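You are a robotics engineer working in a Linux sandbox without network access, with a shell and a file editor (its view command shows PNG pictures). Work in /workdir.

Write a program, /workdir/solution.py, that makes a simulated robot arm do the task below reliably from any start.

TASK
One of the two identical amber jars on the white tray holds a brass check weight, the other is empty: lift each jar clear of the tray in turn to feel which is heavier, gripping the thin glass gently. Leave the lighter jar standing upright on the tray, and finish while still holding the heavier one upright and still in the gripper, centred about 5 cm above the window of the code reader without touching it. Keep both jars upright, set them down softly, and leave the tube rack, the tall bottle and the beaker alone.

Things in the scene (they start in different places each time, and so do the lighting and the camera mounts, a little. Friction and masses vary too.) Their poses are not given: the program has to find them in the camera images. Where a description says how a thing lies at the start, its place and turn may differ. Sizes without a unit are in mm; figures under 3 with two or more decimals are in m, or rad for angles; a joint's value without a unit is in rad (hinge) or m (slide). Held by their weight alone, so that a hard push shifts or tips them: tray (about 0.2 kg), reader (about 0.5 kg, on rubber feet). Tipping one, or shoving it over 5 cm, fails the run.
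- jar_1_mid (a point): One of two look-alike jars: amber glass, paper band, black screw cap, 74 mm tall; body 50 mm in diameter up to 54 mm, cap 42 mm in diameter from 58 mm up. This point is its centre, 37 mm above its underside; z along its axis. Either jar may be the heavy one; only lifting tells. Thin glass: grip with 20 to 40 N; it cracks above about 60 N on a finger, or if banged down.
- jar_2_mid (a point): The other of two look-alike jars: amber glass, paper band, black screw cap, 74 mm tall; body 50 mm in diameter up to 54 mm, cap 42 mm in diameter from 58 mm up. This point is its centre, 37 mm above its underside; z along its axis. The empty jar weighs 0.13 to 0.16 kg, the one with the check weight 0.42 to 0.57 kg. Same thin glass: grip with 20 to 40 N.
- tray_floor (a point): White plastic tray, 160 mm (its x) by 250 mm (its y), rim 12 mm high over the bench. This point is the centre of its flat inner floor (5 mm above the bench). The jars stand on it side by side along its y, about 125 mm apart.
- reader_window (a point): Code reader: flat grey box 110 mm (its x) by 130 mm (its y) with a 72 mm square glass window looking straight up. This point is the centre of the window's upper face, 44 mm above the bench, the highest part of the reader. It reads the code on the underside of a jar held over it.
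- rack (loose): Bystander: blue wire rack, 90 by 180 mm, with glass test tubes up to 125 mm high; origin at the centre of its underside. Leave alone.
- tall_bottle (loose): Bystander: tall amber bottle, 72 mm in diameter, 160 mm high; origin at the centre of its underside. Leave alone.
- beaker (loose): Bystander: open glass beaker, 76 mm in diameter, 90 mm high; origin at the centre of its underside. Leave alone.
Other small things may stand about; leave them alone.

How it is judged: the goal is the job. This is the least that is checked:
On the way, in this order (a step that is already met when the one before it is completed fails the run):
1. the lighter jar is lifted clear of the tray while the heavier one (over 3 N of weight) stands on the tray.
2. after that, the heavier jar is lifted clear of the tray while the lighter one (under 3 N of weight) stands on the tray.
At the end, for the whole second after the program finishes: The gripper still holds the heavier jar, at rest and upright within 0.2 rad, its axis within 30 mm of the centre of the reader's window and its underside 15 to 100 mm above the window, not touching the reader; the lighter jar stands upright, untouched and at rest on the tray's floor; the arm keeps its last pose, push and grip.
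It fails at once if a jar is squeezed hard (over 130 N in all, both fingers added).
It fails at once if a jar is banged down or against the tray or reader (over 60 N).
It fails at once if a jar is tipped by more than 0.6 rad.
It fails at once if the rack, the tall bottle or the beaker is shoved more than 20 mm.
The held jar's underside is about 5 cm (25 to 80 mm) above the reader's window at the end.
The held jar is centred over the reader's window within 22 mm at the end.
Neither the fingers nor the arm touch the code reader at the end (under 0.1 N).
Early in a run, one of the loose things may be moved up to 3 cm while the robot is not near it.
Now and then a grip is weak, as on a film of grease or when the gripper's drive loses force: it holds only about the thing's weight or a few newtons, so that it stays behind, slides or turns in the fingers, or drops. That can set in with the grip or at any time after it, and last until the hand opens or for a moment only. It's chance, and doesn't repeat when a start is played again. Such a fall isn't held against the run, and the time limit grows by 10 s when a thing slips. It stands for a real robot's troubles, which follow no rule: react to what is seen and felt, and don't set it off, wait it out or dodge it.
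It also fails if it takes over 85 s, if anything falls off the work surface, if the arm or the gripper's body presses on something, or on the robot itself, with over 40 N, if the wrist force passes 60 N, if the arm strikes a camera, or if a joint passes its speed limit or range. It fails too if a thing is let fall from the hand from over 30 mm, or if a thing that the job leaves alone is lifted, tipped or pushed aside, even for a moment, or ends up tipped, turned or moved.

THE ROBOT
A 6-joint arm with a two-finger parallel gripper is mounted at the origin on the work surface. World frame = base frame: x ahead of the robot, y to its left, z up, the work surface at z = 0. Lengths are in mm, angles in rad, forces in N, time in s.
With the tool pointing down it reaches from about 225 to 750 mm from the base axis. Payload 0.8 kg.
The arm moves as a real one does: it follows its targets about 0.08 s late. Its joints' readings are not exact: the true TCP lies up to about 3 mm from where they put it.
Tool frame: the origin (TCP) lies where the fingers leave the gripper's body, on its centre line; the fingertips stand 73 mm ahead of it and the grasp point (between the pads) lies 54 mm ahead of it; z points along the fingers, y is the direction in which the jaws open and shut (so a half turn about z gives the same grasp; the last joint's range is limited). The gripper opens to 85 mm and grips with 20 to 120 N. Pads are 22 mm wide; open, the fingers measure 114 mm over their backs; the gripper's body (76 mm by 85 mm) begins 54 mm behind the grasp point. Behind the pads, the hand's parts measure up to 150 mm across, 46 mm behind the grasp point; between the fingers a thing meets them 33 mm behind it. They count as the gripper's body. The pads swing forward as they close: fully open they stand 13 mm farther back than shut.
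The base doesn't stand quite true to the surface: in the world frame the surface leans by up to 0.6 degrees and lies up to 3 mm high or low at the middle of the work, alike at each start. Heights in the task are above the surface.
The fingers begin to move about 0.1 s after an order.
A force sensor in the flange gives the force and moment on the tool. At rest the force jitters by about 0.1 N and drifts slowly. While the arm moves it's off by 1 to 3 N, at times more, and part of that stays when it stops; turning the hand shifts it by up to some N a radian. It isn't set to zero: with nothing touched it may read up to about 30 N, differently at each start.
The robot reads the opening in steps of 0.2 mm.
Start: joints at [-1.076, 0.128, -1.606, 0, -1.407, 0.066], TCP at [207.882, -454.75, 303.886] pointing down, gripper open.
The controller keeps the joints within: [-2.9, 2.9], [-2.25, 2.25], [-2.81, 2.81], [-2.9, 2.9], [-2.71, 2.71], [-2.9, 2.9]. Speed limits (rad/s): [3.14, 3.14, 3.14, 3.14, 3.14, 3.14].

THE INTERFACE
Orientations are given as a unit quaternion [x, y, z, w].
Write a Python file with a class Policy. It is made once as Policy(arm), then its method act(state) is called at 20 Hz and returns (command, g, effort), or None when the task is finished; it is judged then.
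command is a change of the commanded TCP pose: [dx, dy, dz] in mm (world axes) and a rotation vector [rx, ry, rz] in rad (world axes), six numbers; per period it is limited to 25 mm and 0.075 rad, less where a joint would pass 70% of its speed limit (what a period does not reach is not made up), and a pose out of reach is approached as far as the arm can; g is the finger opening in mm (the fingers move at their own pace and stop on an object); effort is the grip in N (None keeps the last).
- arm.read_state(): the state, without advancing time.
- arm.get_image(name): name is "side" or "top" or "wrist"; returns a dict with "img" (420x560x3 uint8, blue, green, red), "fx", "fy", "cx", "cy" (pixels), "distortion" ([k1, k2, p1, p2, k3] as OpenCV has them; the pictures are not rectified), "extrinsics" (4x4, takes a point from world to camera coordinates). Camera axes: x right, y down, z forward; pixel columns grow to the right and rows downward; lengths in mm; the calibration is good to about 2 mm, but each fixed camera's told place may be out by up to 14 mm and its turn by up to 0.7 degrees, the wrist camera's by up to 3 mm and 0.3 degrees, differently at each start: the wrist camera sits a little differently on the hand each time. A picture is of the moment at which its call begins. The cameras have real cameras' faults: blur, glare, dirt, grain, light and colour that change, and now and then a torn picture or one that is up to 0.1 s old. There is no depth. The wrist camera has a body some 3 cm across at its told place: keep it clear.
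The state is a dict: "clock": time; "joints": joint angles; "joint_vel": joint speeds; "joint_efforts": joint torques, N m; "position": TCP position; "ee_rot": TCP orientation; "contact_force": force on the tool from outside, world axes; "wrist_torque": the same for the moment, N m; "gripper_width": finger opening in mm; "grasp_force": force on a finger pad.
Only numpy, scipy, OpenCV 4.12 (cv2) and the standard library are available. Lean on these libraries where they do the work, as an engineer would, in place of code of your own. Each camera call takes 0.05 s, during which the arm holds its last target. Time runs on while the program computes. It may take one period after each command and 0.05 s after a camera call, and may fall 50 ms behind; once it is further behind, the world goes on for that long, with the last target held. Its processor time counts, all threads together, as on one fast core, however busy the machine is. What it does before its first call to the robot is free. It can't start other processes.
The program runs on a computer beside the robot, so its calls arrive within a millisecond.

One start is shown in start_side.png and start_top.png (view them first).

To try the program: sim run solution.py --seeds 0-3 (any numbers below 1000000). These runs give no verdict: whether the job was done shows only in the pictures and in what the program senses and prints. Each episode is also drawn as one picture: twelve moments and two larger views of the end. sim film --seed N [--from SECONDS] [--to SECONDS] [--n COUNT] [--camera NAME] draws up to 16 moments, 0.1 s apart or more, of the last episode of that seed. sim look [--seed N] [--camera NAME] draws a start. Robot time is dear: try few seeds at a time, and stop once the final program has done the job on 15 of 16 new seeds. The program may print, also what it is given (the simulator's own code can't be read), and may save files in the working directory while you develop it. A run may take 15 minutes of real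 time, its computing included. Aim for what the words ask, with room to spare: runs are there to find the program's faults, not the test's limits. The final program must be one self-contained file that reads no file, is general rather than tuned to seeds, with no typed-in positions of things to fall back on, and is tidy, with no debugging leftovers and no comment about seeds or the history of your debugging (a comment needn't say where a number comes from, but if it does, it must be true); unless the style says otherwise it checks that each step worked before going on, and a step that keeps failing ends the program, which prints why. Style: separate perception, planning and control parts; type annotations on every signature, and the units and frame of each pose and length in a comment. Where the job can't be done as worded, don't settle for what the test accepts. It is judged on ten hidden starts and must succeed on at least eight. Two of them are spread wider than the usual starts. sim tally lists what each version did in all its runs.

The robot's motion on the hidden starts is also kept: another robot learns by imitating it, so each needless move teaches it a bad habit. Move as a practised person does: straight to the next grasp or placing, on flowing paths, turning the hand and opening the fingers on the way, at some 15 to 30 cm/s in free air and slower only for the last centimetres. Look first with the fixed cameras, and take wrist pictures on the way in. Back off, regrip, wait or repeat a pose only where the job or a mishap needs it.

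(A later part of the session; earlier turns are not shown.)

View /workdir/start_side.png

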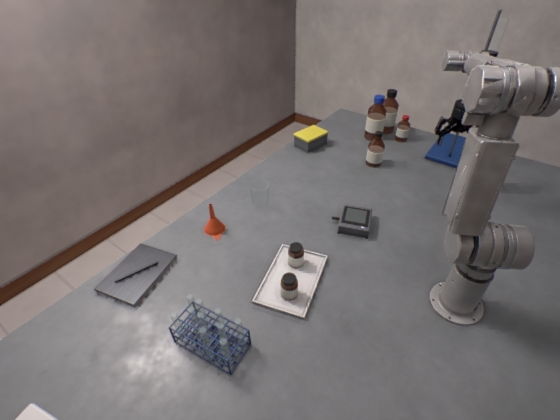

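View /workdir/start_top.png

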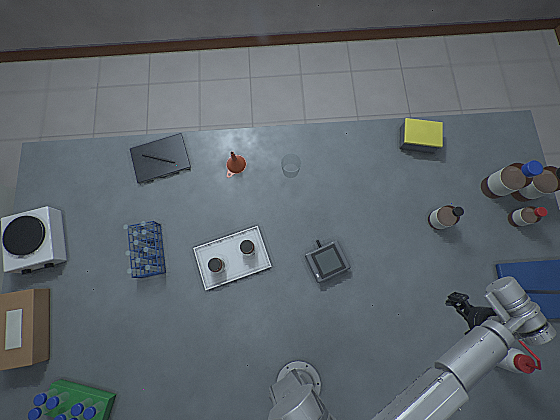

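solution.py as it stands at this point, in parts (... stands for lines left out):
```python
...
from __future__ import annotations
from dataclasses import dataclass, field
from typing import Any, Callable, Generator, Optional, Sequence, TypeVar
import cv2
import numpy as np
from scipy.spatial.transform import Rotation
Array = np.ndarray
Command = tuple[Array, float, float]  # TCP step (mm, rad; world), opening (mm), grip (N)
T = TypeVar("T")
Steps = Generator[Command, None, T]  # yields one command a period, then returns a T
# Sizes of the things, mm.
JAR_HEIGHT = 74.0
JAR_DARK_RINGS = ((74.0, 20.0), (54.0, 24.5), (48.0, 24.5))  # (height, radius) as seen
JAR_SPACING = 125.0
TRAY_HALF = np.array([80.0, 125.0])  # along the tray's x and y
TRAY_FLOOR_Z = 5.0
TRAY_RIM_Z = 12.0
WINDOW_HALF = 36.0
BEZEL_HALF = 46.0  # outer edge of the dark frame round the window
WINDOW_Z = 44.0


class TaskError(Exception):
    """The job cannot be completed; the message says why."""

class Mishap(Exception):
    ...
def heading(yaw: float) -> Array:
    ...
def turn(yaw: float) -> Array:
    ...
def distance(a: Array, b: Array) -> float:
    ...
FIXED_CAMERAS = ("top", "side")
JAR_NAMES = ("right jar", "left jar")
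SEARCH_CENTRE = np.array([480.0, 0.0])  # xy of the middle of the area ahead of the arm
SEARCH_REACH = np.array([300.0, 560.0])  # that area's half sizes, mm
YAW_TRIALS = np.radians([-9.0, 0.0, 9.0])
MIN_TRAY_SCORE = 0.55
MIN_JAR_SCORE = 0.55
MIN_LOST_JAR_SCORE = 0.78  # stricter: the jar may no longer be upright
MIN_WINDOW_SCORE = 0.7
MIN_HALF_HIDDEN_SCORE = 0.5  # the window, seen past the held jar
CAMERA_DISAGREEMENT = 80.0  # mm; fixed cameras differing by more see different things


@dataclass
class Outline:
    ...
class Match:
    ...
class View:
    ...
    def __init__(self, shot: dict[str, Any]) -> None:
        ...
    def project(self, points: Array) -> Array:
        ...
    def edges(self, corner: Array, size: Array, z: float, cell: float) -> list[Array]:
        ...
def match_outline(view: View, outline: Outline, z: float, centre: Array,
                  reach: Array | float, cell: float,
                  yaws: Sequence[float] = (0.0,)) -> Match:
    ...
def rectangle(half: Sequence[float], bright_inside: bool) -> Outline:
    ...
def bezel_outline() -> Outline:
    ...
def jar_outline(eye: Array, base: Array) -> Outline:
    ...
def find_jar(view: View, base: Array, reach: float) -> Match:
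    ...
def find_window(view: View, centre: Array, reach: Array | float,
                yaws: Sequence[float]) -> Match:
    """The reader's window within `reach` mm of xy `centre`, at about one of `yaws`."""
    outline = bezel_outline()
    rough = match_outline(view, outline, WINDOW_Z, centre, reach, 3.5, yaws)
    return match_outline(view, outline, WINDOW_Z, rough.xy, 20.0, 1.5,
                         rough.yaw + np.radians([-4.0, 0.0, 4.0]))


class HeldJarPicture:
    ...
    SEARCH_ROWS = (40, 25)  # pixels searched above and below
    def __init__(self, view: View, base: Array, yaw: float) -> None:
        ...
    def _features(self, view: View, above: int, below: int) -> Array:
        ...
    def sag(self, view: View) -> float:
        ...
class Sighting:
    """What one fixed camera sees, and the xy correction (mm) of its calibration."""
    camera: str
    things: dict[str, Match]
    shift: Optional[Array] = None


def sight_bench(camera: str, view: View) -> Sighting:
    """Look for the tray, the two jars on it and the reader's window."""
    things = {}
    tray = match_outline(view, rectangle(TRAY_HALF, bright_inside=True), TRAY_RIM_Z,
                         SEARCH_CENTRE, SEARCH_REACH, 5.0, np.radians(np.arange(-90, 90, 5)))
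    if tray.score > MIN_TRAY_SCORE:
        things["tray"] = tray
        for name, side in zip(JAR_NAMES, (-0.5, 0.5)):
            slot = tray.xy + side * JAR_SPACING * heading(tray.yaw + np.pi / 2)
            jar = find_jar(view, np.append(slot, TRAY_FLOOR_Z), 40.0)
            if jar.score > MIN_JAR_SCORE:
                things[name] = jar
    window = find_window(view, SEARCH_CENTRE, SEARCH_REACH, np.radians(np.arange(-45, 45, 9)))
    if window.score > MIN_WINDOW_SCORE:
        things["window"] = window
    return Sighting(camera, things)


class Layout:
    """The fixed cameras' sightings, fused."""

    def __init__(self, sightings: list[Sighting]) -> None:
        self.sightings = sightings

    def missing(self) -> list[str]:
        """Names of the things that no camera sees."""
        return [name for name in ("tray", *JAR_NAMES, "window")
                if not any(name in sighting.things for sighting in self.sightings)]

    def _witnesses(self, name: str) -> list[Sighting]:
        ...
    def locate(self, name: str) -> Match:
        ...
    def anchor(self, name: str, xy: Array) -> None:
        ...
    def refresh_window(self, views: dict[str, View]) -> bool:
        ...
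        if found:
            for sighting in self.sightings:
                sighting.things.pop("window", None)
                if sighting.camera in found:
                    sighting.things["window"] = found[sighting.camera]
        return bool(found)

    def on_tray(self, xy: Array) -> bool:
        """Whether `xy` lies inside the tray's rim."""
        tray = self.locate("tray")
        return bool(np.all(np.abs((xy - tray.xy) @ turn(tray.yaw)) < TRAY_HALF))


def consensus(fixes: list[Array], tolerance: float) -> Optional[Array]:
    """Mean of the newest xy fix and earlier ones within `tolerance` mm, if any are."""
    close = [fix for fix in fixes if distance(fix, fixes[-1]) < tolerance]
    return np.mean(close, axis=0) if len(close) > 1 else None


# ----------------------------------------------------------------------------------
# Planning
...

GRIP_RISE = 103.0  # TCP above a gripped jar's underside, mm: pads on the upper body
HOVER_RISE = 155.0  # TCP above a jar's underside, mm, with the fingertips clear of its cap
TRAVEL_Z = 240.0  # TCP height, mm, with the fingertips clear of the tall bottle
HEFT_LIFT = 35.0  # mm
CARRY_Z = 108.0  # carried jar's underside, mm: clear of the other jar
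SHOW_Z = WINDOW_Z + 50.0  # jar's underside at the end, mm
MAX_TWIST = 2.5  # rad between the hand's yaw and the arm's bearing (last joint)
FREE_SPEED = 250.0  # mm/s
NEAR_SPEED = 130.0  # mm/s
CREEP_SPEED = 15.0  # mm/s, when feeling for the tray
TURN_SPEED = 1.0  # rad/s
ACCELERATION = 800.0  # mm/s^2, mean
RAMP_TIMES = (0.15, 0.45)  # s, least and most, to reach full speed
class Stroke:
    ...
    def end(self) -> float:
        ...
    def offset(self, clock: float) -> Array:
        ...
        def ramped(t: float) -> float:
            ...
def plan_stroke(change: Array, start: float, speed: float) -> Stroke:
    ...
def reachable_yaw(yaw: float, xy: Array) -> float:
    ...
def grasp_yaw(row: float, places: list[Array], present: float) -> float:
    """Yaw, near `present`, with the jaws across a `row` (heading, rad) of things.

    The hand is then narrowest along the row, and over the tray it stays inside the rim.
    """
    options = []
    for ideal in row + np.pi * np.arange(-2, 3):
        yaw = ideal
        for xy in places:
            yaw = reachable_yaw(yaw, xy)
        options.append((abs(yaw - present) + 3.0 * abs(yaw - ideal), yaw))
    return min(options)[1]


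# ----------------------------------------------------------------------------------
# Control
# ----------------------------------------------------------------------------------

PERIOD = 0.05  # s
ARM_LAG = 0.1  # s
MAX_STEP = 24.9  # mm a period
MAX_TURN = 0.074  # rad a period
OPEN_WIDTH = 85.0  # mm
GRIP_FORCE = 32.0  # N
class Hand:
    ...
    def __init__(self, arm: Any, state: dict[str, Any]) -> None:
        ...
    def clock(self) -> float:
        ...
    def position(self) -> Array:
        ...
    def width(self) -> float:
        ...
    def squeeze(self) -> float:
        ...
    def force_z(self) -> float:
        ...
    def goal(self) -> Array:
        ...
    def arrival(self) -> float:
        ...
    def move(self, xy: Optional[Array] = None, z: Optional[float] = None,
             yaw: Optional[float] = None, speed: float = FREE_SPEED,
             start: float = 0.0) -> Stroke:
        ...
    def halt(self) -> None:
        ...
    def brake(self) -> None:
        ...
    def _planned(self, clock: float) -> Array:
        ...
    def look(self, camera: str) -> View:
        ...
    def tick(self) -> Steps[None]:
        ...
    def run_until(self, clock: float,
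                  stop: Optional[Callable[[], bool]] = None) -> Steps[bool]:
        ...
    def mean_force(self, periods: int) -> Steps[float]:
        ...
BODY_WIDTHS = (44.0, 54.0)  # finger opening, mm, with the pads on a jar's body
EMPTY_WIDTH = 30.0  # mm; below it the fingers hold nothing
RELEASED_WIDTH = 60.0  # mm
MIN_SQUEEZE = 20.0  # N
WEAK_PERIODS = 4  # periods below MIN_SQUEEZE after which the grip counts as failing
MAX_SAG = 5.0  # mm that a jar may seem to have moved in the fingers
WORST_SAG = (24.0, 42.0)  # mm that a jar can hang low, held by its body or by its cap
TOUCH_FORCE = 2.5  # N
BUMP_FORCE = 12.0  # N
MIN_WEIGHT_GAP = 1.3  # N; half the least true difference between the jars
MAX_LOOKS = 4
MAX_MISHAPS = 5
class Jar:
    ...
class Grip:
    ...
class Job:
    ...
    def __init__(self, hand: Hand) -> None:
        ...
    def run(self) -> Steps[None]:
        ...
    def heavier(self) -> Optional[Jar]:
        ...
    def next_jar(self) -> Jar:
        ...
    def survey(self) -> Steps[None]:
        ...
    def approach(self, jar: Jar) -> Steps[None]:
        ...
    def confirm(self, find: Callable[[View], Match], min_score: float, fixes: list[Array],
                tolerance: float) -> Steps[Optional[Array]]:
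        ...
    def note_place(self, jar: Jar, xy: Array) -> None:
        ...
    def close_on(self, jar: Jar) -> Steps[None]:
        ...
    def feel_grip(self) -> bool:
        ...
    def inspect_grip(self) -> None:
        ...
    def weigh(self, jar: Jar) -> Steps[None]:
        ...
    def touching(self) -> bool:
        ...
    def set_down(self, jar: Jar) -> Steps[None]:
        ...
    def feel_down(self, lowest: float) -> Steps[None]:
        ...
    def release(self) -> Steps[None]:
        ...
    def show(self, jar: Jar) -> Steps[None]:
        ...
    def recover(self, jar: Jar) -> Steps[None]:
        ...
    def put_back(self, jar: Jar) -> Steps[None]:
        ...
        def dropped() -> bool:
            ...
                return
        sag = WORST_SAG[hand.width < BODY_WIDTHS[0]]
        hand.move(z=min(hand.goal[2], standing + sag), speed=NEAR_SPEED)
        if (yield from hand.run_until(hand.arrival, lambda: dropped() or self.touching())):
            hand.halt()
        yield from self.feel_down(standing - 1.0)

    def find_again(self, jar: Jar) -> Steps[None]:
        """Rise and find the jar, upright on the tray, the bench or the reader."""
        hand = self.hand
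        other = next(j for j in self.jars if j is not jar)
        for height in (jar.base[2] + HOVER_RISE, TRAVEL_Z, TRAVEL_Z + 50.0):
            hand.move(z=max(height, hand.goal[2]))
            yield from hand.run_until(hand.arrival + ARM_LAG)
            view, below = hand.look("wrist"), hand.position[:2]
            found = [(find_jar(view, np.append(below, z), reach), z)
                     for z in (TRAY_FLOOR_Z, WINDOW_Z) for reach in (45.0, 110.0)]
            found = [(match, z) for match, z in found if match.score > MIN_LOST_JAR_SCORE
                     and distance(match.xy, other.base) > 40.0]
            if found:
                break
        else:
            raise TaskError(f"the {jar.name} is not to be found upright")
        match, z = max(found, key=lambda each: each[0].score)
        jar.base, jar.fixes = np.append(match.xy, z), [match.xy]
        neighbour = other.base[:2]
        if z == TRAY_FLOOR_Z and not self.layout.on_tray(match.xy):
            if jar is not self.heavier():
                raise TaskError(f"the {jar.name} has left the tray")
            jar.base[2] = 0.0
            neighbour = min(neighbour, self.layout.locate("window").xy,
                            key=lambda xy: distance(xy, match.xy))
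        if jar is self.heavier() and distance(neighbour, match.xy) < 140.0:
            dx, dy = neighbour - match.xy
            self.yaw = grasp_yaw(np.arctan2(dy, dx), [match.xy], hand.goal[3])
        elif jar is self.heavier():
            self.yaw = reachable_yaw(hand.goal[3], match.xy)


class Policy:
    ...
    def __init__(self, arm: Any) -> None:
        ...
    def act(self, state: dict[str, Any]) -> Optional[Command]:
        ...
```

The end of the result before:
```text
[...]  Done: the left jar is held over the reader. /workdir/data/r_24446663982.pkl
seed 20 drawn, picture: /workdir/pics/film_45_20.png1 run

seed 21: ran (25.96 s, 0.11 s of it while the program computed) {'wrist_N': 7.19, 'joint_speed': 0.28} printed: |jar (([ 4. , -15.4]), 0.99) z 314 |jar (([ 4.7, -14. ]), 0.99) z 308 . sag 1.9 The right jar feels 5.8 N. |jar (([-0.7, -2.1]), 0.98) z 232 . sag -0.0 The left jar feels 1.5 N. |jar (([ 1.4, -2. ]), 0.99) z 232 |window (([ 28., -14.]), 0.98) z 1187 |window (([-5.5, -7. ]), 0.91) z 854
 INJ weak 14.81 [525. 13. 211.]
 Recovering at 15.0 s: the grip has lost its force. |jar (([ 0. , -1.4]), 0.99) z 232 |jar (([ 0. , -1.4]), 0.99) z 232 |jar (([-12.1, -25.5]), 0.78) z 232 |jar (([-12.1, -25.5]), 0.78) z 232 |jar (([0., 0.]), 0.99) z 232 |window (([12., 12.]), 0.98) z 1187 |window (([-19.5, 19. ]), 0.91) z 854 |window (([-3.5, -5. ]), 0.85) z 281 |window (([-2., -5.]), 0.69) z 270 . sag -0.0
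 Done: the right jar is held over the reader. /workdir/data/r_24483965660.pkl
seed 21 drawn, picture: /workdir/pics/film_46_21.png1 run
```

```bash
cd /workdir; sim film --seed 19 --from 9.6 --to 11.1 --n 12 --camera side; sim film --seed 19 --from 9.6 --to 11.1 --n 12 --camera wrist; python3 - <<'E'
import pickle,numpy as np
np.set_printoptions(suppress=True,precision=1)
log,im=pickle.load(open('data/r_24417557469.pkl','rb'))
for s in log:
    if 9.7<s['clock']<10.8:print('%.2f'%s['clock'],s['position'],s['contact_force'],round(s['gripper_width'],1),round(s['grasp_force']))
E
```

View /workdir/pics/film_44_19.png

View /workdir/pics/film_45_20.png

```text
picture: /workdir/pics/part_0_19.png
picture: /workdir/pics/part_1_19.png
9.71 [432.   33.  211.1] [-1.4 -5.3  0.1] 47.9 34
9.76 [431.6  45.4 211.1] [-1.4 -6.6  0.9] 47.9 34
9.81 [431.4  57.9 211.1] [-2.7 -6.6  1.5] 47.9 34
9.86 [431.3  70.4 211.1] [-1.9 -5.3  1.7] 47.9 34
9.91 [431.3  82.9 211.4] [-0.5 -7.1  4. ] 51.8 0
9.96 [431.6  95.5 212.1] [-1.9 -5.5  3.9] 52.0 0
10.01 [431.7 108.1 212.4] [-1.7 -5.6  3.2] 52.0 0
10.06 [431.5 120.6 212.5] [-1.4 -6.8  4.2] 52.0 0
10.11 [431.3 133.1 212.5] [-2.6 -5.3  6.7] 46.2 0
10.16 [431.1 144.7 212.5] [-3.3 -5.6  5.5] 38.7 0
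10.21 [431.  153.3 212.4] [-2.9 -4.4  5.5] 31.2 0
10.26 [431.  157.  212.3] [-2.8 -5.7  4.7] 23.7 0
10.31 [430.8 157.5 212.1] [-2.2 -7.2  4.1] 16.1 0
10.36 [430.9 157.2 212.1] [-2.2 -6.7  4.5] 8.8 0
10.41 [431.  156.8 212.1] [-1.4 -6.6  4.4] 14.6 0
10.46 [431.2 156.4 212.1] [-1.4 -6.1  5.4] 21.9 0
10.51 [431.3 156.2 212.1] [-1.3 -5.4  4.9] 29.5 0
10.56 [431.3 156.  212.1] [-1.5 -5.3  5. ] 37.0 0
10.61 [431.4 155.9 212.1] [-1.4 -5.5  4.8] 44.5 0
10.66 [431.3 155.8 212. ] [-1.6 -5.6  5.2] 51.8 0
10.71 [431.3 155.8 211.9] [-1.3 -5.1  5. ] 59.3 0
10.76 [431.2 155.8 211.9] [-1.4 -5.1  4.9] 66.4 0
```

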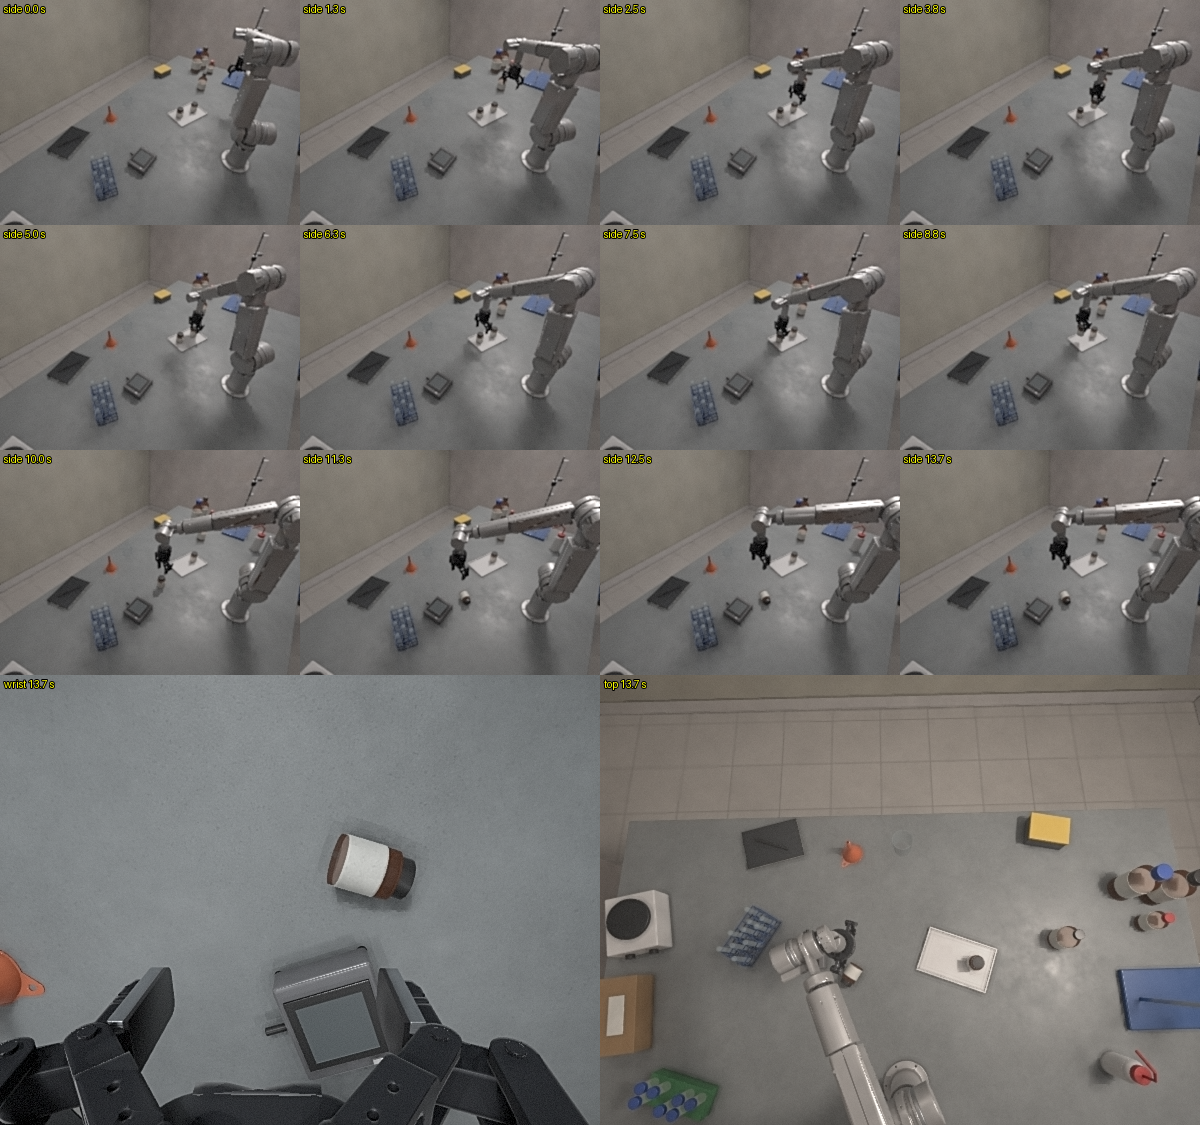

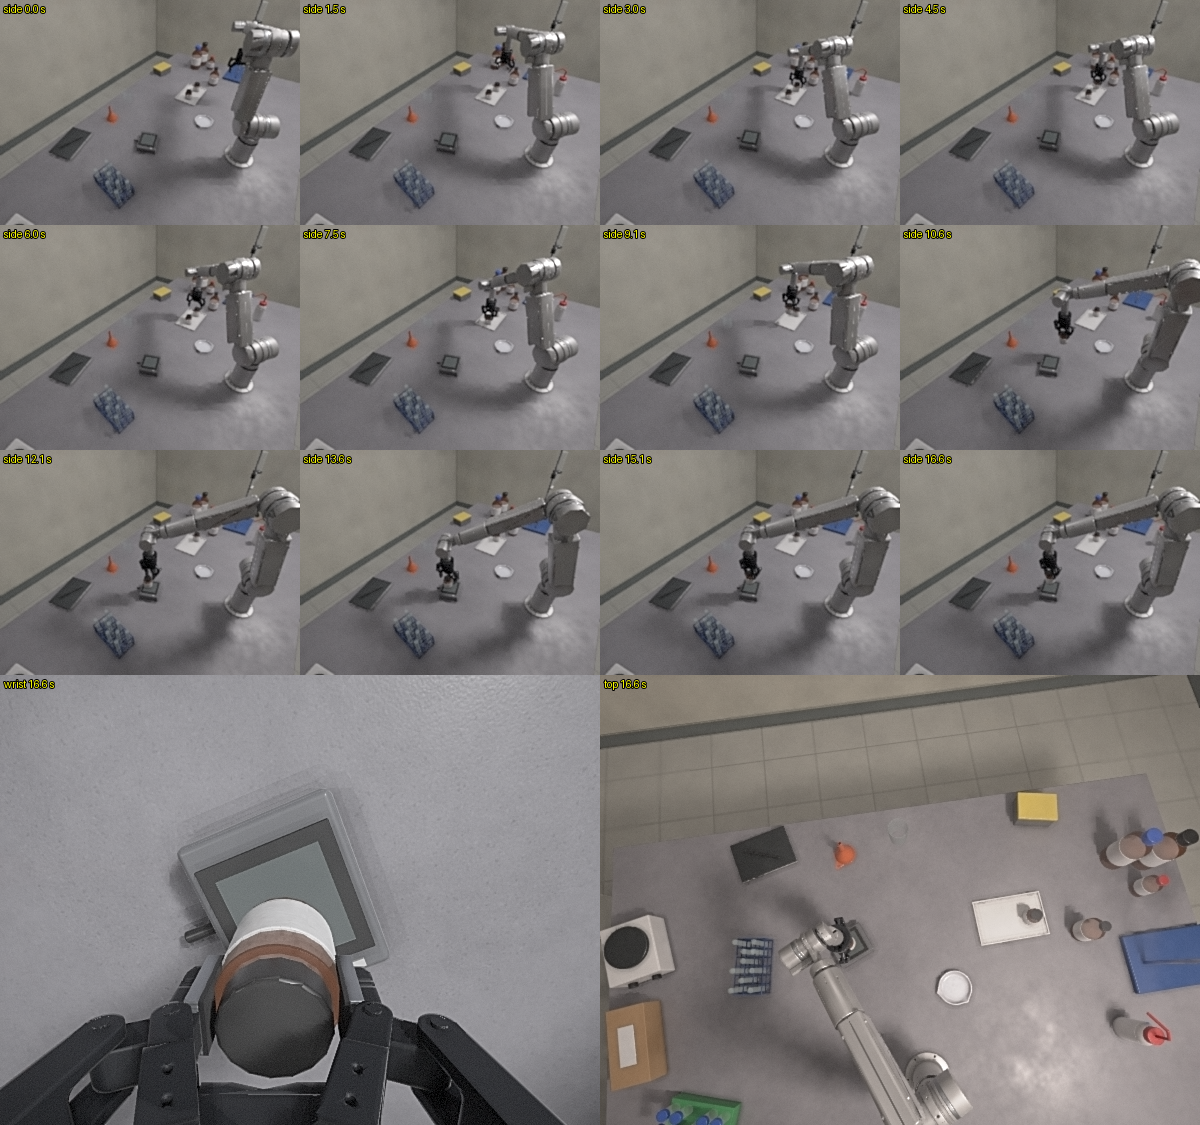

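```bash
cd /workdir; python3 - <<'E'
import glob,pickle,numpy as np
L=[s for f in glob.glob('data/r_*') for s in pickle.load(open(f,'rb'))[0]]
q=np.array([s['joints'] for s in L]);p=np.array([s['position'] for s in L]);r=np.hypot(p[:,0],p[:,1])
F=lambda a,b:np.c_[np.sin(a),np.cos(a),np.sin(a-b),np.cos(a-b),a*0+1]
X=F(q[:,1],q[:,2]);cr=np.linalg.lstsq(X,r,rcond=None)[0];cz=np.linalg.lstsq(X,p[:,2],rcond=None)[0]
print(cr.round(),cz.round(),np.abs(X@cr-r).max(),r.max(),np.abs(q).max(0))
a,b=[x.ravel() for x in np.meshgrid(np.linspace(0,1.6,500),np.linspace(-1.5,0,500))];R=F(a,b)@cr;Z=F(a,b)@cz
for z in(108,160,211,240,290):print(z,R[abs(Z-z)<2].max().round())
E
python3 - <<'E'
s=open('/workdir/solution.py').read()
def sub(a,b,new):
    global s
    i=s.index(a);j=s.index(b,i);s=s[:i]+new+s[j:]
def rep(a,b):
    global s
    assert s.count(a)==1,a
    s=s.replace(a,b)
rep("MIN_LOST_JAR_SCORE = 0.78 ","MIN_LOST_JAR_SCORE = 0.66 ")
sub("    def on_tray","\n\ndef consensus",'''    def support_height(self, xy: Array) -> float:
        """Height (mm) of what a jar at `xy` would stand on: tray, reader or bench."""
        tray = self.locate("tray")
        if np.all(np.abs((xy - tray.xy) @ turn(tray.yaw)) < TRAY_HALF):
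            return TRAY_FLOOR_Z
        return WINDOW_Z if distance(xy, self.locate("window").xy) < READER_RADIUS else 0.0


def find_lost_jar(view: View, layout: Layout, near: Array, other: Array) -> Optional[Array]:
    """Underside (mm) of an upright jar about xy `near` that is not the one at xy `other`."""
    best, base = MIN_LOST_JAR_SCORE, None
    for z in (TRAY_FLOOR_Z, WINDOW_Z):
        for reach in (45.0, 110.0):
            match = find_jar(view, np.append(near, z), reach)
            support = layout.support_height(match.xy)
            if (match.score > best and abs(support - z) <= TRAY_FLOOR_Z
                    and distance(match.xy, other) > 40.0):
                best, base = match.score, np.append(match.xy, support)
    return base
''')
rep("WINDOW_HALF = 36.0\n","READER_RADIUS = 70.0  # rough extent round the window's centre\nWINDOW_HALF = 36.0\n")
sub("    def find_again","class Policy",'''    def find_again(self, jar: Jar) -> Steps[None]:
        """Rise and find the jar, upright on the tray, the bench or the reader."""
        hand = self.hand
        other = next(j for j in self.jars if j is not jar).base[:2]
        for height in (jar.base[2] + HOVER_RISE, TRAVEL_Z, TRAVEL_Z + 50.0):
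            hand.move(z=max(height, hand.goal[2]))
            yield from hand.run_until(hand.arrival + ARM_LAG)
            base = find_lost_jar(hand.look("wrist"), self.layout, hand.position[:2], other)
            if base is not None:
                break
        else:
            raise TaskError(f"the {jar.name} is not to be found upright")
        jar.base, jar.fixes = base, [base[:2].copy()]
        if jar is self.heavier():
            self.yaw = regrasp_yaw(base, [other, self.layout.locate("window").xy], hand.goal[3])
        elif base[2] != TRAY_FLOOR_Z:
            raise TaskError(f"the {jar.name} has left the tray")


''')
rep('''    return min(options)[1]
''','''    return min(options)[1]


def regrasp_yaw(base: Array, neighbours: list[Array], present: float) -> float:
    """Yaw for a jar at `base` that keeps the fingers off the nearest xy in `neighbours`."""
    dx, dy = min(neighbours, key=lambda xy: distance(xy, base)) - base[:2]
    if base[2] == WINDOW_Z or np.hypot(dx, dy) > ROOMY:
        return reachable_yaw(present, base)
    return grasp_yaw(np.arctan2(dy, dx), [base], present)
''')
rep("MAX_TWIST =","ROOMY = 160.0  # mm to a neighbour's centre at which the hand may have any yaw\nMAX_TWIST =")
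open('/workdir/solution.py','w').write(s)
E
sed -n '/^# Planning/,$p' solution.py
```

```text
[364.  -1. 461.  -1.  -1.] [  0. 365.  -0. 458.  17.] 1.849591763831313 698.010271816295 [1.07631377e+00 8.19396713e-01 2.04223448e+00 2.02503468e-03
 1.43602411e+00 2.53391697e+00]
108 819.0
160 811.0
211 800.0
240 793.0
290 777.0
# Planning
# ----------------------------------------------------------------------------------

GRIP_RISE = 103.0  # TCP above a gripped jar's underside, mm: pads on the upper body
HOVER_RISE = 155.0  # TCP above a jar's underside, mm, with the fingertips clear of its cap
TRAVEL_Z = 240.0  # TCP height, mm, with the fingertips clear of the tall bottle
HEFT_LIFT = 35.0  # mm
CARRY_Z = 108.0  # carried jar's underside, mm: clear of the other jar
SHOW_Z = WINDOW_Z + 50.0  # jar's underside at the end, mm
ROOMY = 160.0  # mm to a neighbour's centre at which the hand may have any yaw
MAX_TWIST = 2.5  # rad between the hand's yaw and the arm's bearing (last joint)
FREE_SPEED = 250.0  # mm/s
NEAR_SPEED = 130.0  # mm/s
CREEP_SPEED = 15.0  # mm/s, when feeling for the tray
TURN_SPEED = 1.0  # rad/s
ACCELERATION = 800.0  # mm/s^2, mean
RAMP_TIMES = (0.15, 0.45)  # s, least and most, to reach full speed


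@dataclass
class Stroke:
    """A smooth change of hand pose; strokes that overlap in time blend into a curve."""
    change: Array  # mm, mm, mm, rad
    start: float  # s
    ramp: float  # s of speeding up, and again of slowing down
    duration: float  # s

    @property
    def end(self) -> float:
        """Clock (s) at which the stroke is complete."""
        return self.start + self.duration

    def offset(self, clock: float) -> Array:
        """The part of the change made by `clock` s."""
        def ramped(t: float) -> float:
            u = min(max(t, 0.0), self.ramp)
            return (u - self.ramp / np.pi * np.sin(np.pi * u / self.ramp)) / 2 \
                + max(t - self.ramp, 0.0)

        elapsed, span = clock - self.start, self.duration - self.ramp
        return self.change * (ramped(elapsed) - ramped(elapsed - span)) / span


def plan_stroke(change: Array, start: float, speed: float) -> Stroke:
    """Time a pose `change` that begins at `start` s and keeps under `speed` mm/s."""
    length = max(float(np.linalg.norm(change[:3])), speed * abs(change[3]) / TURN_SPEED)
    ramp = float(np.clip(np.sqrt(length / ACCELERATION), *RAMP_TIMES))
    return Stroke(change, start, ramp, max(length / speed, ramp) + ramp)


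def reachable_yaw(yaw: float, xy: Array) -> float:
    """The yaw nearest to `yaw` that the last joint allows with the hand at `xy`."""
    bearing = np.arctan2(xy[1], xy[0])
    return float(np.clip(yaw, bearing - MAX_TWIST, bearing + MAX_TWIST))


def grasp_yaw(row: float, places: list[Array], present: float) -> float:
    """Yaw, near `present`, with the jaws across a `row` (heading, rad) of things.

    The hand is then narrowest along the row, and over the tray it stays inside the rim.
    """
    options = []
    for ideal in row + np.pi * np.arange(-2, 3):
        yaw = ideal
        for xy in places:
            yaw = reachable_yaw(yaw, xy)
        options.append((abs(yaw - present) + 3.0 * abs(yaw - ideal), yaw))
    return min(options)[1]


def regrasp_yaw(base: Array, neighbours: list[Array], present: float) -> float:
    """Yaw for a jar at `base` that keeps the fingers off the nearest xy in `neighbours`."""
    dx, dy = min(neighbours, key=lambda xy: distance(xy, base)) - base[:2]
    if base[2] == WINDOW_Z or np.hypot(dx, dy) > ROOMY:
        return reachable_yaw(present, base)
    return grasp_yaw(np.arctan2(dy, dx), [base], present)


# ----------------------------------------------------------------------------------
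# Control
# ----------------------------------------------------------------------------------

PERIOD = 0.05  # s
ARM_LAG = 0.1  # s
MAX_STEP = 24.9  # mm a period
MAX_TURN = 0.074  # rad a period
OPEN_WIDTH = 85.0  # mm
GRIP_FORCE = 32.0  # N


class Hand:
    """Plays strokes as per-period commands and reads the arm's senses."""

    def __init__(self, arm: Any, state: dict[str, Any]) -> None:
        self.arm = arm
        self.state = state
        x_axis = Rotation.from_quat(state["ee_rot"]).as_matrix()[:, 0]
        self.commanded = np.append(state["position"], np.arctan2(x_axis[1], x_axis[0]))
        self.origin = self.commanded.copy()  # pose to which the strokes add
        self.strokes: list[Stroke] = []
        self.opening = OPEN_WIDTH

    @property
    def clock(self) -> float:
        """Time, s."""
        return float(self.state["clock"])

    @property
    def position(self) -> Array:
        """Measured TCP position, mm."""
        return np.asarray(self.state["position"])

    @property
    def width(self) -> float:
        """Measured finger opening, mm."""
        return float(self.state["gripper_width"])

    @property
    def squeeze(self) -> float:
        """Force on a finger pad, N."""
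        return float(self.state["grasp_force"])

    @property
    def force_z(self) -> float:
        """Upward force on the tool, N, with the sensor's unknown offset."""
        return float(self.state["contact_force"][2])

    @property
    def goal(self) -> Array:
        """Pose at the end of all strokes."""
        return self.origin + sum(stroke.change for stroke in self.strokes)

    @property
    def arrival(self) -> float:
        """Clock (s) at the end of all strokes."""
        return max([self.clock] + [stroke.end for stroke in self.strokes])

    def move(self, xy: Optional[Array] = None, z: Optional[float] = None,
             yaw: Optional[float] = None, speed: float = FREE_SPEED,
             start: float = 0.0) -> Stroke:
        """Add a stroke to the given parts of the pose, from `start` s or else from now."""
        target = self.goal
        for part, value in ((slice(0, 2), xy), (2, z), (3, yaw)):
            if value is not None:
                target[part] = value
        stroke = plan_stroke(target - self.goal, max(start, self.clock), speed)
        self.strokes.append(stroke)
        return stroke

    def halt(self) -> None:
        """Stop dead where the hand is, as on a contact."""
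        self.origin, self.strokes = self.commanded.copy(), []
        self.origin[2] = self.position[2]

    def brake(self) -> None:
        """Give up the strokes and slow to rest."""
        ramp = RAMP_TIMES[0]
        velocity = (self._planned(self.clock + PERIOD) - self._planned(self.clock)) / PERIOD
        tail = Stroke(velocity * ramp, self.clock - ramp, ramp, 2.0 * ramp)
        self.origin, self.strokes = self.commanded - tail.offset(self.clock), [tail]

    def _planned(self, clock: float) -> Array:
        """Pose due at `clock` s."""
        return self.origin + sum(stroke.offset(clock) for stroke in self.strokes)

    def look(self, camera: str) -> View:
        """Take a picture."""
        shot = self.arm.get_image(camera)
        self.state = self.arm.read_state()
        return View(shot)

    def tick(self) -> Steps[None]:
        """Run one period."""
        self.state = self.arm.read_state()
        step = self._planned(self.clock + PERIOD) - self.commanded
        step /= max(1.0, np.linalg.norm(step[:3]) / MAX_STEP, abs(step[3]) / MAX_TURN)
        self.commanded += step
        yield np.array([*step[:3], 0.0, 0.0, step[3]]), self.opening, GRIP_FORCE

    def run_until(self, clock: float,
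                  stop: Optional[Callable[[], bool]] = None) -> Steps[bool]:
        """Run up to `clock` s. True if `stop` ended the run before that."""
        while self.clock < clock - 1e-3:
            yield from self.tick()
            if stop is not None and stop():
                return True
        return False

    def mean_force(self, periods: int) -> Steps[float]:
        """Mean upward force (N) over the next periods."""
        readings = []
        for _ in range(periods):
            yield from self.tick()
            readings.append(self.force_z)
        return float(np.mean(readings))


# ----------------------------------------------------------------------------------
# The task
# ----------------------------------------------------------------------------------

BODY_WIDTHS = (44.0, 54.0)  # finger opening, mm, with the pads on a jar's body
EMPTY_WIDTH = 30.0  # mm; below it the fingers hold nothing
RELEASED_WIDTH = 60.0  # mm
MIN_SQUEEZE = 20.0  # N
WEAK_PERIODS = 4  # periods below MIN_SQUEEZE after which the grip counts as failing
MAX_SAG = 5.0  # mm that a jar may seem to have moved in the fingers
WORST_SAG = (24.0, 42.0)  # mm that a jar can hang low, held by its body or by its cap
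TOUCH_FORCE = 2.5  # N
BUMP_FORCE = 12.0  # N
MIN_WEIGHT_GAP = 1.3  # N; half the least true difference between the jars
MAX_LOOKS = 4
MAX_MISHAPS = 5


@dataclass
class Jar:
    """A jar: where the centre of its underside stands (mm) and its felt weight (N)."""
    name: str
    base: Array
    fixes: list[Array] = field(default_factory=list)  # recent measurements of its xy
    weight: Optional[float] = None
    touched: bool = False


@dataclass
class Grip:
    """How a jar sat in the hand when the fingers closed."""
    unloaded: float  # upward force reading without the jar, N
    picture: Optional[HeldJarPicture] = None
    sag: float = 0.0  # how far it has slid down since, mm
    weak_periods: int = 0


class Job:
    """The sequence of steps, each checked before the next."""

    def __init__(self, hand: Hand) -> None:
        self.hand = hand
        self.layout = Layout([])
        self.jars: list[Jar] = []
        self.yaw = 0.0  # hand yaw for the next grasp
        self.grip = Grip(0.0)

    def run(self) -> Steps[None]:
        """Weigh each jar in turn, then show the heavier one to the reader."""
        yield from self.survey()
        mishaps = 0
        while True:
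            jar = self.next_jar()
            try:
                yield from self.approach(jar)
                yield from self.close_on(jar)
                if jar.weight is None:
                    yield from self.weigh(jar)
                if self.heavier() is jar:
                    yield from self.show(jar)
                    print(f"Done: the {jar.name} is held over the reader.")
                    return
                yield from self.set_down(jar)
            except Mishap as mishap:
                mishaps += 1
                if mishaps > MAX_MISHAPS:
                    raise TaskError(f"too many mishaps, the last: {mishap}") from mishap
                print(f"Recovering at {self.hand.clock:.1f} s: {mishap}.")
                yield from self.recover(jar)

    def heavier(self) -> Optional[Jar]:
        """The heavier jar, once both have been weighed."""
        if any(jar.weight is None for jar in self.jars):
            return None
        return max(self.jars, key=lambda jar: jar.weight)

    def next_jar(self) -> Jar:
        """The nearest jar not yet weighed, or else the heavier one."""
        return self.heavier() or min((jar for jar in self.jars if jar.weight is None),
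                                     key=lambda jar: distance(jar.base, self.hand.position))

    def survey(self) -> Steps[None]:
        """Find everything with the fixed cameras."""
        hand = self.hand
        for _ in range(MAX_LOOKS):
            self.layout = Layout([sight_bench(c, hand.look(c)) for c in FIXED_CAMERAS])
            if not self.layout.missing():
                break
            yield from hand.tick()
        else:
            raise TaskError(f"cannot see: {', '.join(self.layout.missing())}")
        self.jars = [Jar(name, np.append(self.layout.locate(name).xy, TRAY_FLOOR_Z))
                     for name in JAR_NAMES]
        self.yaw = grasp_yaw(self.layout.locate("tray").yaw + np.pi / 2,
                             [jar.base for jar in self.jars], hand.goal[3])
        yield from hand.tick()

    def approach(self, jar: Jar) -> Steps[None]:
        """Bring the open fingers round a jar, correcting by wrist pictures on the way."""
        hand = self.hand
        hover, start = jar.base[2] + HOVER_RISE, hand.clock
        if hand.goal[2] < hover:
            start = hand.move(z=hover).end - 0.25
        across = hand.move(jar.base[:2], min(hand.goal[2], TRAVEL_Z), self.yaw, start=start)
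        down = hand.move(z=hover, speed=NEAR_SPEED, start=across.end - 0.3)
        yield from hand.run_until(across.end - 0.3)
        xy = yield from self.confirm(
            lambda view: find_jar(view, jar.base, 45.0), MIN_JAR_SCORE, jar.fixes, 4.5)
        if xy is None:
            raise Mishap(f"the wrist camera does not find the {jar.name}")
        self.note_place(jar, xy)
        shift = hand.move(xy, speed=NEAR_SPEED)
        hand.move(z=jar.base[2] + GRIP_RISE, speed=NEAR_SPEED,
                  start=max(shift.end - 0.3, down.end - down.ramp))
        free = hand.force_z
        if (yield from hand.run_until(hand.arrival, lambda: hand.force_z > free + BUMP_FORCE)):
            hand.halt()
            raise Mishap(f"the hand met something on the way down to the {jar.name}")

    def confirm(self, find: Callable[[View], Match], min_score: float, fixes: list[Array],
                tolerance: float) -> Steps[Optional[Array]]:
        """Take wrist pictures until one agrees with an earlier xy fix; None if none does."""
        for _ in range(MAX_LOOKS):
            match = find(self.hand.look("wrist"))
            if match.score > min_score:
                fixes.append(match.xy)
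                xy = consensus(fixes, tolerance)
                if xy is not None:
                    return xy
            yield from self.hand.run_until(self.hand.clock + 0.15)
        return None

    def note_place(self, jar: Jar, xy: Array) -> None:
        """Record a jar's `xy`; while it is unmoved this also corrects the fixed cameras."""
        jar.base[:2] = xy
        if not jar.touched:
            self.layout.anchor(jar.name, xy)
        for other in self.jars:
            if not other.fixes:
                other.base[:2] = self.layout.locate(other.name).xy
                other.fixes = [other.base[:2].copy()]

    def close_on(self, jar: Jar) -> Steps[None]:
        """Grip the jar gently and note how it sits in the hand."""
        hand = self.hand
        hand.opening, jar.touched = 0.0, True
        yield from hand.tick()
        unloaded = yield from hand.mean_force(4)  # the pads have not reached the jar yet
        firm = yield from hand.run_until(hand.clock + 0.8, lambda: hand.squeeze > MIN_SQUEEZE)
        if distance(hand.position, hand.goal) > 5.0:
            raise TaskError(f"the {jar.name} is out of reach")
        self.grip = Grip(unloaded)
        if not firm or not BODY_WIDTHS[0] < hand.width < BODY_WIDTHS[1]:
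            hand.opening = OPEN_WIDTH
            raise Mishap(f"no firm grip on the {jar.name}")
        self.grip.picture = HeldJarPicture(
            hand.look("wrist"), hand.position - [0.0, 0.0, GRIP_RISE], hand.commanded[3])
        jar.fixes = [jar.base[:2].copy()]

    def feel_grip(self) -> bool:
        """Watch a held jar for one period; raises if it is slipping, else False."""
        hand, grip = self.hand, self.grip
        grip.weak_periods = grip.weak_periods + 1 if hand.squeeze < MIN_SQUEEZE else 0
        if hand.width < BODY_WIDTHS[0]:
            raise Mishap("the jar's body slipped out of the pads")
        if grip.weak_periods >= WEAK_PERIODS:
            raise Mishap("the grip has lost its force")
        return False

    def inspect_grip(self) -> None:
        """Check by wrist picture (and by a second one if not) that the jar has not moved."""
        grip = self.grip
        for _ in range(2):
            grip.sag = grip.picture.sag(self.hand.look("wrist"))
            if abs(grip.sag) <= MAX_SAG:
                return
        raise Mishap(f"the jar has moved about {grip.sag:.0f} mm in the fingers")

    def weigh(self, jar: Jar) -> Steps[None]:
        """Lift the jar clear, hold it still and feel its weight."""
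        hand = self.hand
        hand.move(z=jar.base[2] + GRIP_RISE + HEFT_LIFT, speed=NEAR_SPEED)
        yield from hand.run_until(hand.arrival + 2 * ARM_LAG, self.feel_grip)
        loaded = yield from hand.mean_force(5)
        self.feel_grip()
        self.inspect_grip()
        jar.weight = self.grip.unloaded - loaded
        print(f"The {jar.name} feels {jar.weight:.1f} N.")
        if self.heavier() and np.ptp([j.weight for j in self.jars]) < MIN_WEIGHT_GAP:
            for each in self.jars:
                each.weight = None
            raise Mishap("the jars feel too much alike")

    def touching(self) -> bool:
        """Whether something bears the held jar and a little more."""
        return self.hand.force_z > self.grip.unloaded + TOUCH_FORCE

    def set_down(self, jar: Jar) -> Steps[None]:
        """Put a well-held jar back at the height it was taken from, and let go."""
        hand = self.hand
        standing = jar.base[2] + GRIP_RISE + max(self.grip.sag, 0.0)
        down = hand.move(z=standing + 3.0, speed=NEAR_SPEED)
        hand.move(z=standing - 0.5, speed=CREEP_SPEED, start=down.end - 0.15)
        if (yield from hand.run_until(hand.arrival + ARM_LAG,
                                      lambda: self.feel_grip() or self.touching())):
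            hand.halt()
            if hand.position[2] > standing + MAX_SAG:
                raise Mishap(f"the {jar.name} seemed to touch down early")
        elif hand.force_z < self.grip.unloaded - jar.weight / 2:
            yield from self.feel_down(standing - 4.0)
        yield from self.release()

    def feel_down(self, lowest: float) -> Steps[None]:
        """Creep down until the jar touches or is lost, at most to TCP height `lowest` mm."""
        hand = self.hand
        hand.move(z=lowest, speed=CREEP_SPEED)
        yield from hand.run_until(hand.arrival + ARM_LAG,
                                  lambda: self.touching() or hand.width < EMPTY_WIDTH)
        hand.halt()

    def release(self) -> Steps[None]:
        """Open the fingers until they are clear of a jar."""
        hand = self.hand
        hand.opening = OPEN_WIDTH
        if not (yield from hand.run_until(hand.clock + 2.0,
                                          lambda: hand.width > RELEASED_WIDTH)):
            raise TaskError("the fingers do not open")

    def show(self, jar: Jar) -> Steps[None]:
        """Carry the held jar to the reader and hold it still over the window."""
        hand = self.hand
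        fresh = self.layout.refresh_window({c: hand.look(c) for c in FIXED_CAMERAS})
        window = self.layout.locate("window")
        over_reader = jar.base[2] == WINDOW_Z
        up = hand.move(z=(SHOW_Z if over_reader else CARRY_Z) + GRIP_RISE)
        across = hand.move(window.xy, yaw=reachable_yaw(hand.goal[3], window.xy),
                           start=up.end - 0.3)
        hand.move(z=SHOW_Z + GRIP_RISE, speed=NEAR_SPEED, start=across.end - 0.4)
        yield from hand.run_until(across.end - 0.3, self.feel_grip)
        xy = yield from self.confirm(
            lambda view: find_window(view, window.xy, 45.0, window.yaw + YAW_TRIALS),
            MIN_HALF_HIDDEN_SCORE, [window.xy] if fresh else [], 6.0)
        if xy is not None:
            hand.move(xy, speed=NEAR_SPEED)
        elif not fresh:
            raise TaskError("no camera sees the reader's window any more")
        yield from hand.run_until(hand.arrival + 2 * ARM_LAG, self.feel_grip)
        self.inspect_grip()
        if np.linalg.norm(hand.position - hand.goal[:3]) > 8.0:
            raise TaskError("the reader is out of reach")

    def recover(self, jar: Jar) -> Steps[None]:
        """Get to open fingers with the jar standing at a known place."""
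        hand = self.hand
        hand.brake()
        if hand.opening < OPEN_WIDTH:
            yield from self.put_back(jar)
        yield from self.release()
        yield from self.find_again(jar)

    def put_back(self, jar: Jar) -> Steps[None]:
        """Return a jar that may hang low to where it stood, unless it drops first."""
        hand = self.hand

        def dropped() -> bool:
            return hand.width < EMPTY_WIDTH

        if (yield from hand.run_until(hand.arrival + ARM_LAG, dropped)):
            return
        standing = jar.base[2] + GRIP_RISE
        if distance(hand.goal, jar.base) > 15.0:
            up = hand.move(z=CARRY_Z + GRIP_RISE + WORST_SAG[0])
            hand.move(jar.base[:2], yaw=self.yaw, start=up.end - 0.15)
            if (yield from hand.run_until(hand.arrival, dropped)):
                hand.brake()
                return
        sag = WORST_SAG[hand.width < BODY_WIDTHS[0]]
        hand.move(z=min(hand.goal[2], standing + sag), speed=NEAR_SPEED)
        if (yield from hand.run_until(hand.arrival, lambda: dropped() or self.touching())):
            hand.halt()
        yield from self.feel_down(standing - 1.0)

    def find_again(self, jar: Jar) -> Steps[None]:
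        """Rise and find the jar, upright on the tray, the bench or the reader."""
        hand = self.hand
        other = next(j for j in self.jars if j is not jar).base[:2]
        for height in (jar.base[2] + HOVER_RISE, TRAVEL_Z, TRAVEL_Z + 50.0):
            hand.move(z=max(height, hand.goal[2]))
            yield from hand.run_until(hand.arrival + ARM_LAG)
            base = find_lost_jar(hand.look("wrist"), self.layout, hand.position[:2], other)
            if base is not None:
                break
        else:
            raise TaskError(f"the {jar.name} is not to be found upright")
        jar.base, jar.fixes = base, [base[:2].copy()]
        if jar is self.heavier():
            self.yaw = regrasp_yaw(base, [other, self.layout.locate("window").xy], hand.goal[3])
        elif base[2] != TRAY_FLOOR_Z:
            raise TaskError(f"the {jar.name} has left the tray")


class Policy:
    """Entry point: `act` is called once a period."""

    def __init__(self, arm: Any) -> None:
        cv2.setNumThreads(1)
        self.hand = Hand(arm, arm.read_state())
        self.steps = Job(self.hand).run()

    def act(self, state: dict[str, Any]) -> Optional[Command]:
        """The next command, or None once the job is done or has been given up."""
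        self.hand.state = state
        try:
            return next(self.steps, None)
        except TaskError as error:
            print(f"Stopped: {error}")
            return None
```

```bash
cd /workdir; python3 - <<'E'
s=open('solution.py').read()
def rep(a,b,n=1):
    global s
    assert s.count(a)==n,(a,s.count(a))
    s=s.replace(a,b)
rep('''def sight_bench(camera: str, view: View) -> Sighting:
    """Look for the tray, the two jars on it and the reader's window."""
    things = {}
    tray = match_outline(view, rectangle(TRAY_HALF, bright_inside=True), TRAY_RIM_Z,
                         SEARCH_CENTRE, SEARCH_REACH, 5.0, np.radians(np.arange(-90, 90, 5)))
''','''def sight_bench(camera: str, view: View, mid_yaw: float) -> Sighting:
    """Look for the tray (yaw within a quarter turn of `mid_yaw`), its jars and the window."""
    things = {}
    tray = match_outline(view, rectangle(TRAY_HALF, bright_inside=True), TRAY_RIM_Z,
                         SEARCH_CENTRE, SEARCH_REACH, 5.0,
                         mid_yaw + np.radians(np.arange(-90, 90, 5)))
''')
rep('''    def __init__(self, sightings: list[Sighting]) -> None:
        self.sightings = sightings
''','''    def __init__(self, views: dict[str, View]) -> None:
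        self.sightings: list[Sighting] = []
        tray_yaw = 0.0  # handed on, so that all cameras name the jars alike
        for camera, view in views.items():
            self.sightings.append(sight_bench(camera, view, tray_yaw))
            if "tray" in self.sightings[-1].things:
                tray_yaw = self.sightings[-1].things["tray"].yaw
''')
rep("Layout([])","Layout({})")
rep("Layout([sight_bench(c, hand.look(c)) for c in FIXED_CAMERAS])","Layout({camera: hand.look(camera) for camera in FIXED_CAMERAS})")
rep("RAMP_TIMES = (","BLEND = 0.3  # s by which a stroke overlaps the one before it\nRAMP_TIMES = (")
s=s.replace(".end - 0.3",".end - BLEND")
rep("start = hand.move(z=hover).end - 0.25","start = hand.move(z=hover).end - 0.8 * BLEND")
rep("start=across.end - 0.4","start=across.end - BLEND")
rep(".end - 0.15",".end - BLEND / 2",2)
rep("""        elif not fresh:
            raise""","""        elif fresh:
            print("The wrist camera cannot confirm the window; going by the fixed cameras.")
        else:
            raise""")
rep("self.hand.clock + 0.15","self.hand.clock + 3 * PERIOD")
rep('''"""Take wrist pictures until one agrees with an earlier xy fix; None if none does."""''','''"""Take wrist pictures until one puts a thing within `tolerance` mm of an earlier fix.

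        Returns the agreed xy, or None if no picture does.
        """''')
rep('''"""Check by wrist picture (and by a second one if not) that the jar has not moved."""''','''"""Raise if two wrist pictures in a row show that the jar has moved in the hand."""''')
rep('''"""Time a pose `change` that begins at `start` s and keeps under `speed` mm/s."""''','''"""Time a pose `change` (mm, rad) that begins at `start` s and keeps to `speed` mm/s."""''')
rep('''"""Add a stroke to the given parts of the pose, from `start` s or else from now."""''','''"""Add a stroke to the given parts of the pose (mm, rad), from `start` s or from now."""''')
rep('''"""The reader's window within `reach` mm of xy `centre`, at about one of `yaws`."""''','''"""The reader's window within `reach` mm of xy `centre`, near one of `yaws` (rad)."""''')
open('solution.py','w').write(s)
E
awk 'length>96' solution.py; sim run solution.py --seeds 100-107 | grep -v printed
```

```text
seed 100: ran (14.22 s, 0.12 s of it while the program computed)
  peaks (forces smoothed over 0.04 s; joint_speed as a share of its limit): {'wrist_N': 6.92, 'joint_speed': 0.27}
    The right jar feels 2.4 N.
    The left jar feels 5.3 N.
    Done: the left jar is held over the reader.
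seed 101: ran (15.82 s, 0.12 s of it while the program computed)
  peaks (forces smoothed over 0.04 s; joint_speed as a share of its limit): {'wrist_N': 6.82, 'joint_speed': 0.26}
    The right jar feels 5.7 N.
    The left jar feels 1.6 N.
    Done: the right jar is held over the reader.
seed 102: ran (14.32 s, 0.12 s of it while the program computed)
  peaks (forces smoothed over 0.04 s; joint_speed as a share of its limit): {'wrist_N': 6.39, 'joint_speed': 0.29}
    The right jar feels 2.5 N.
    The left jar feels 5.2 N.
    Done: the left jar is held over the reader.
seed 103: ran (16.02 s, 0.12 s of it while the program computed)
  peaks (forces smoothed over 0.04 s; joint_speed as a share of its limit): {'wrist_N': 6.31, 'joint_speed': 0.19}
    The right jar feels 5.5 N.
    The left jar feels 2.1 N.
    Done: the right jar is held over the reader.
seed 104: ran (17.02 s, 0.12 s of it while the program computed)
  peaks (forces smoothed over 0.04 s; joint_speed as a share of its limit): {'wrist_N': 6.04, 'joint_speed': 0.27}
    The right jar feels 5.0 N.
    The left jar feels 2.1 N.
    Done: the right jar is held over the reader.
seed 105: ran (17.47 s, 0.12 s of it while the program computed)
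  peaks (forces smoothed over 0.04 s; joint_speed as a share of its limit): {'wrist_N': 6.23, 'joint_speed': 0.23}
    The right jar feels 5.0 N.
    The left jar feels 2.7 N.
    Done: the right jar is held over the reader.
seed 106: ran (16.97 s, 0.12 s of it while the program computed)
  peaks (forces smoothed over 0.04 s; joint_speed as a share of its limit): {'wrist_N': 7.17, 'joint_speed': 0.22}
    The right jar feels 5.4 N.
    The left jar feels 2.1 N.
    Done: the right jar is held over the reader.
seed 107: ran (14.37 s, 0.12 s of it while the program computed)
  peaks (forces smoothed over 0.04 s; joint_speed as a share of its limit): {'wrist_N': 6.34, 'joint_speed': 0.22}
    The right jar feels 2.1 N.
    The left jar feels 5.2 N.
    Done: the left jar is held over the reader.
seed 100 drawn, picture: /workdir/pics/film_54_100.png
seed 101 drawn, picture: /workdir/pics/film_54_101.png
seed 102 drawn, picture: /workdir/pics/film_54_102.png
seed 103 drawn, picture: /workdir/pics/film_54_103.png
seed 104 drawn, picture: /workdir/pics/film_54_104.png
seed 105 drawn, picture: /workdir/pics/film_54_105.png
seed 106 drawn, picture: /workdir/pics/film_54_106.png
seed 107 drawn, picture: /workdir/pics/film_54_107.png
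8 run
```

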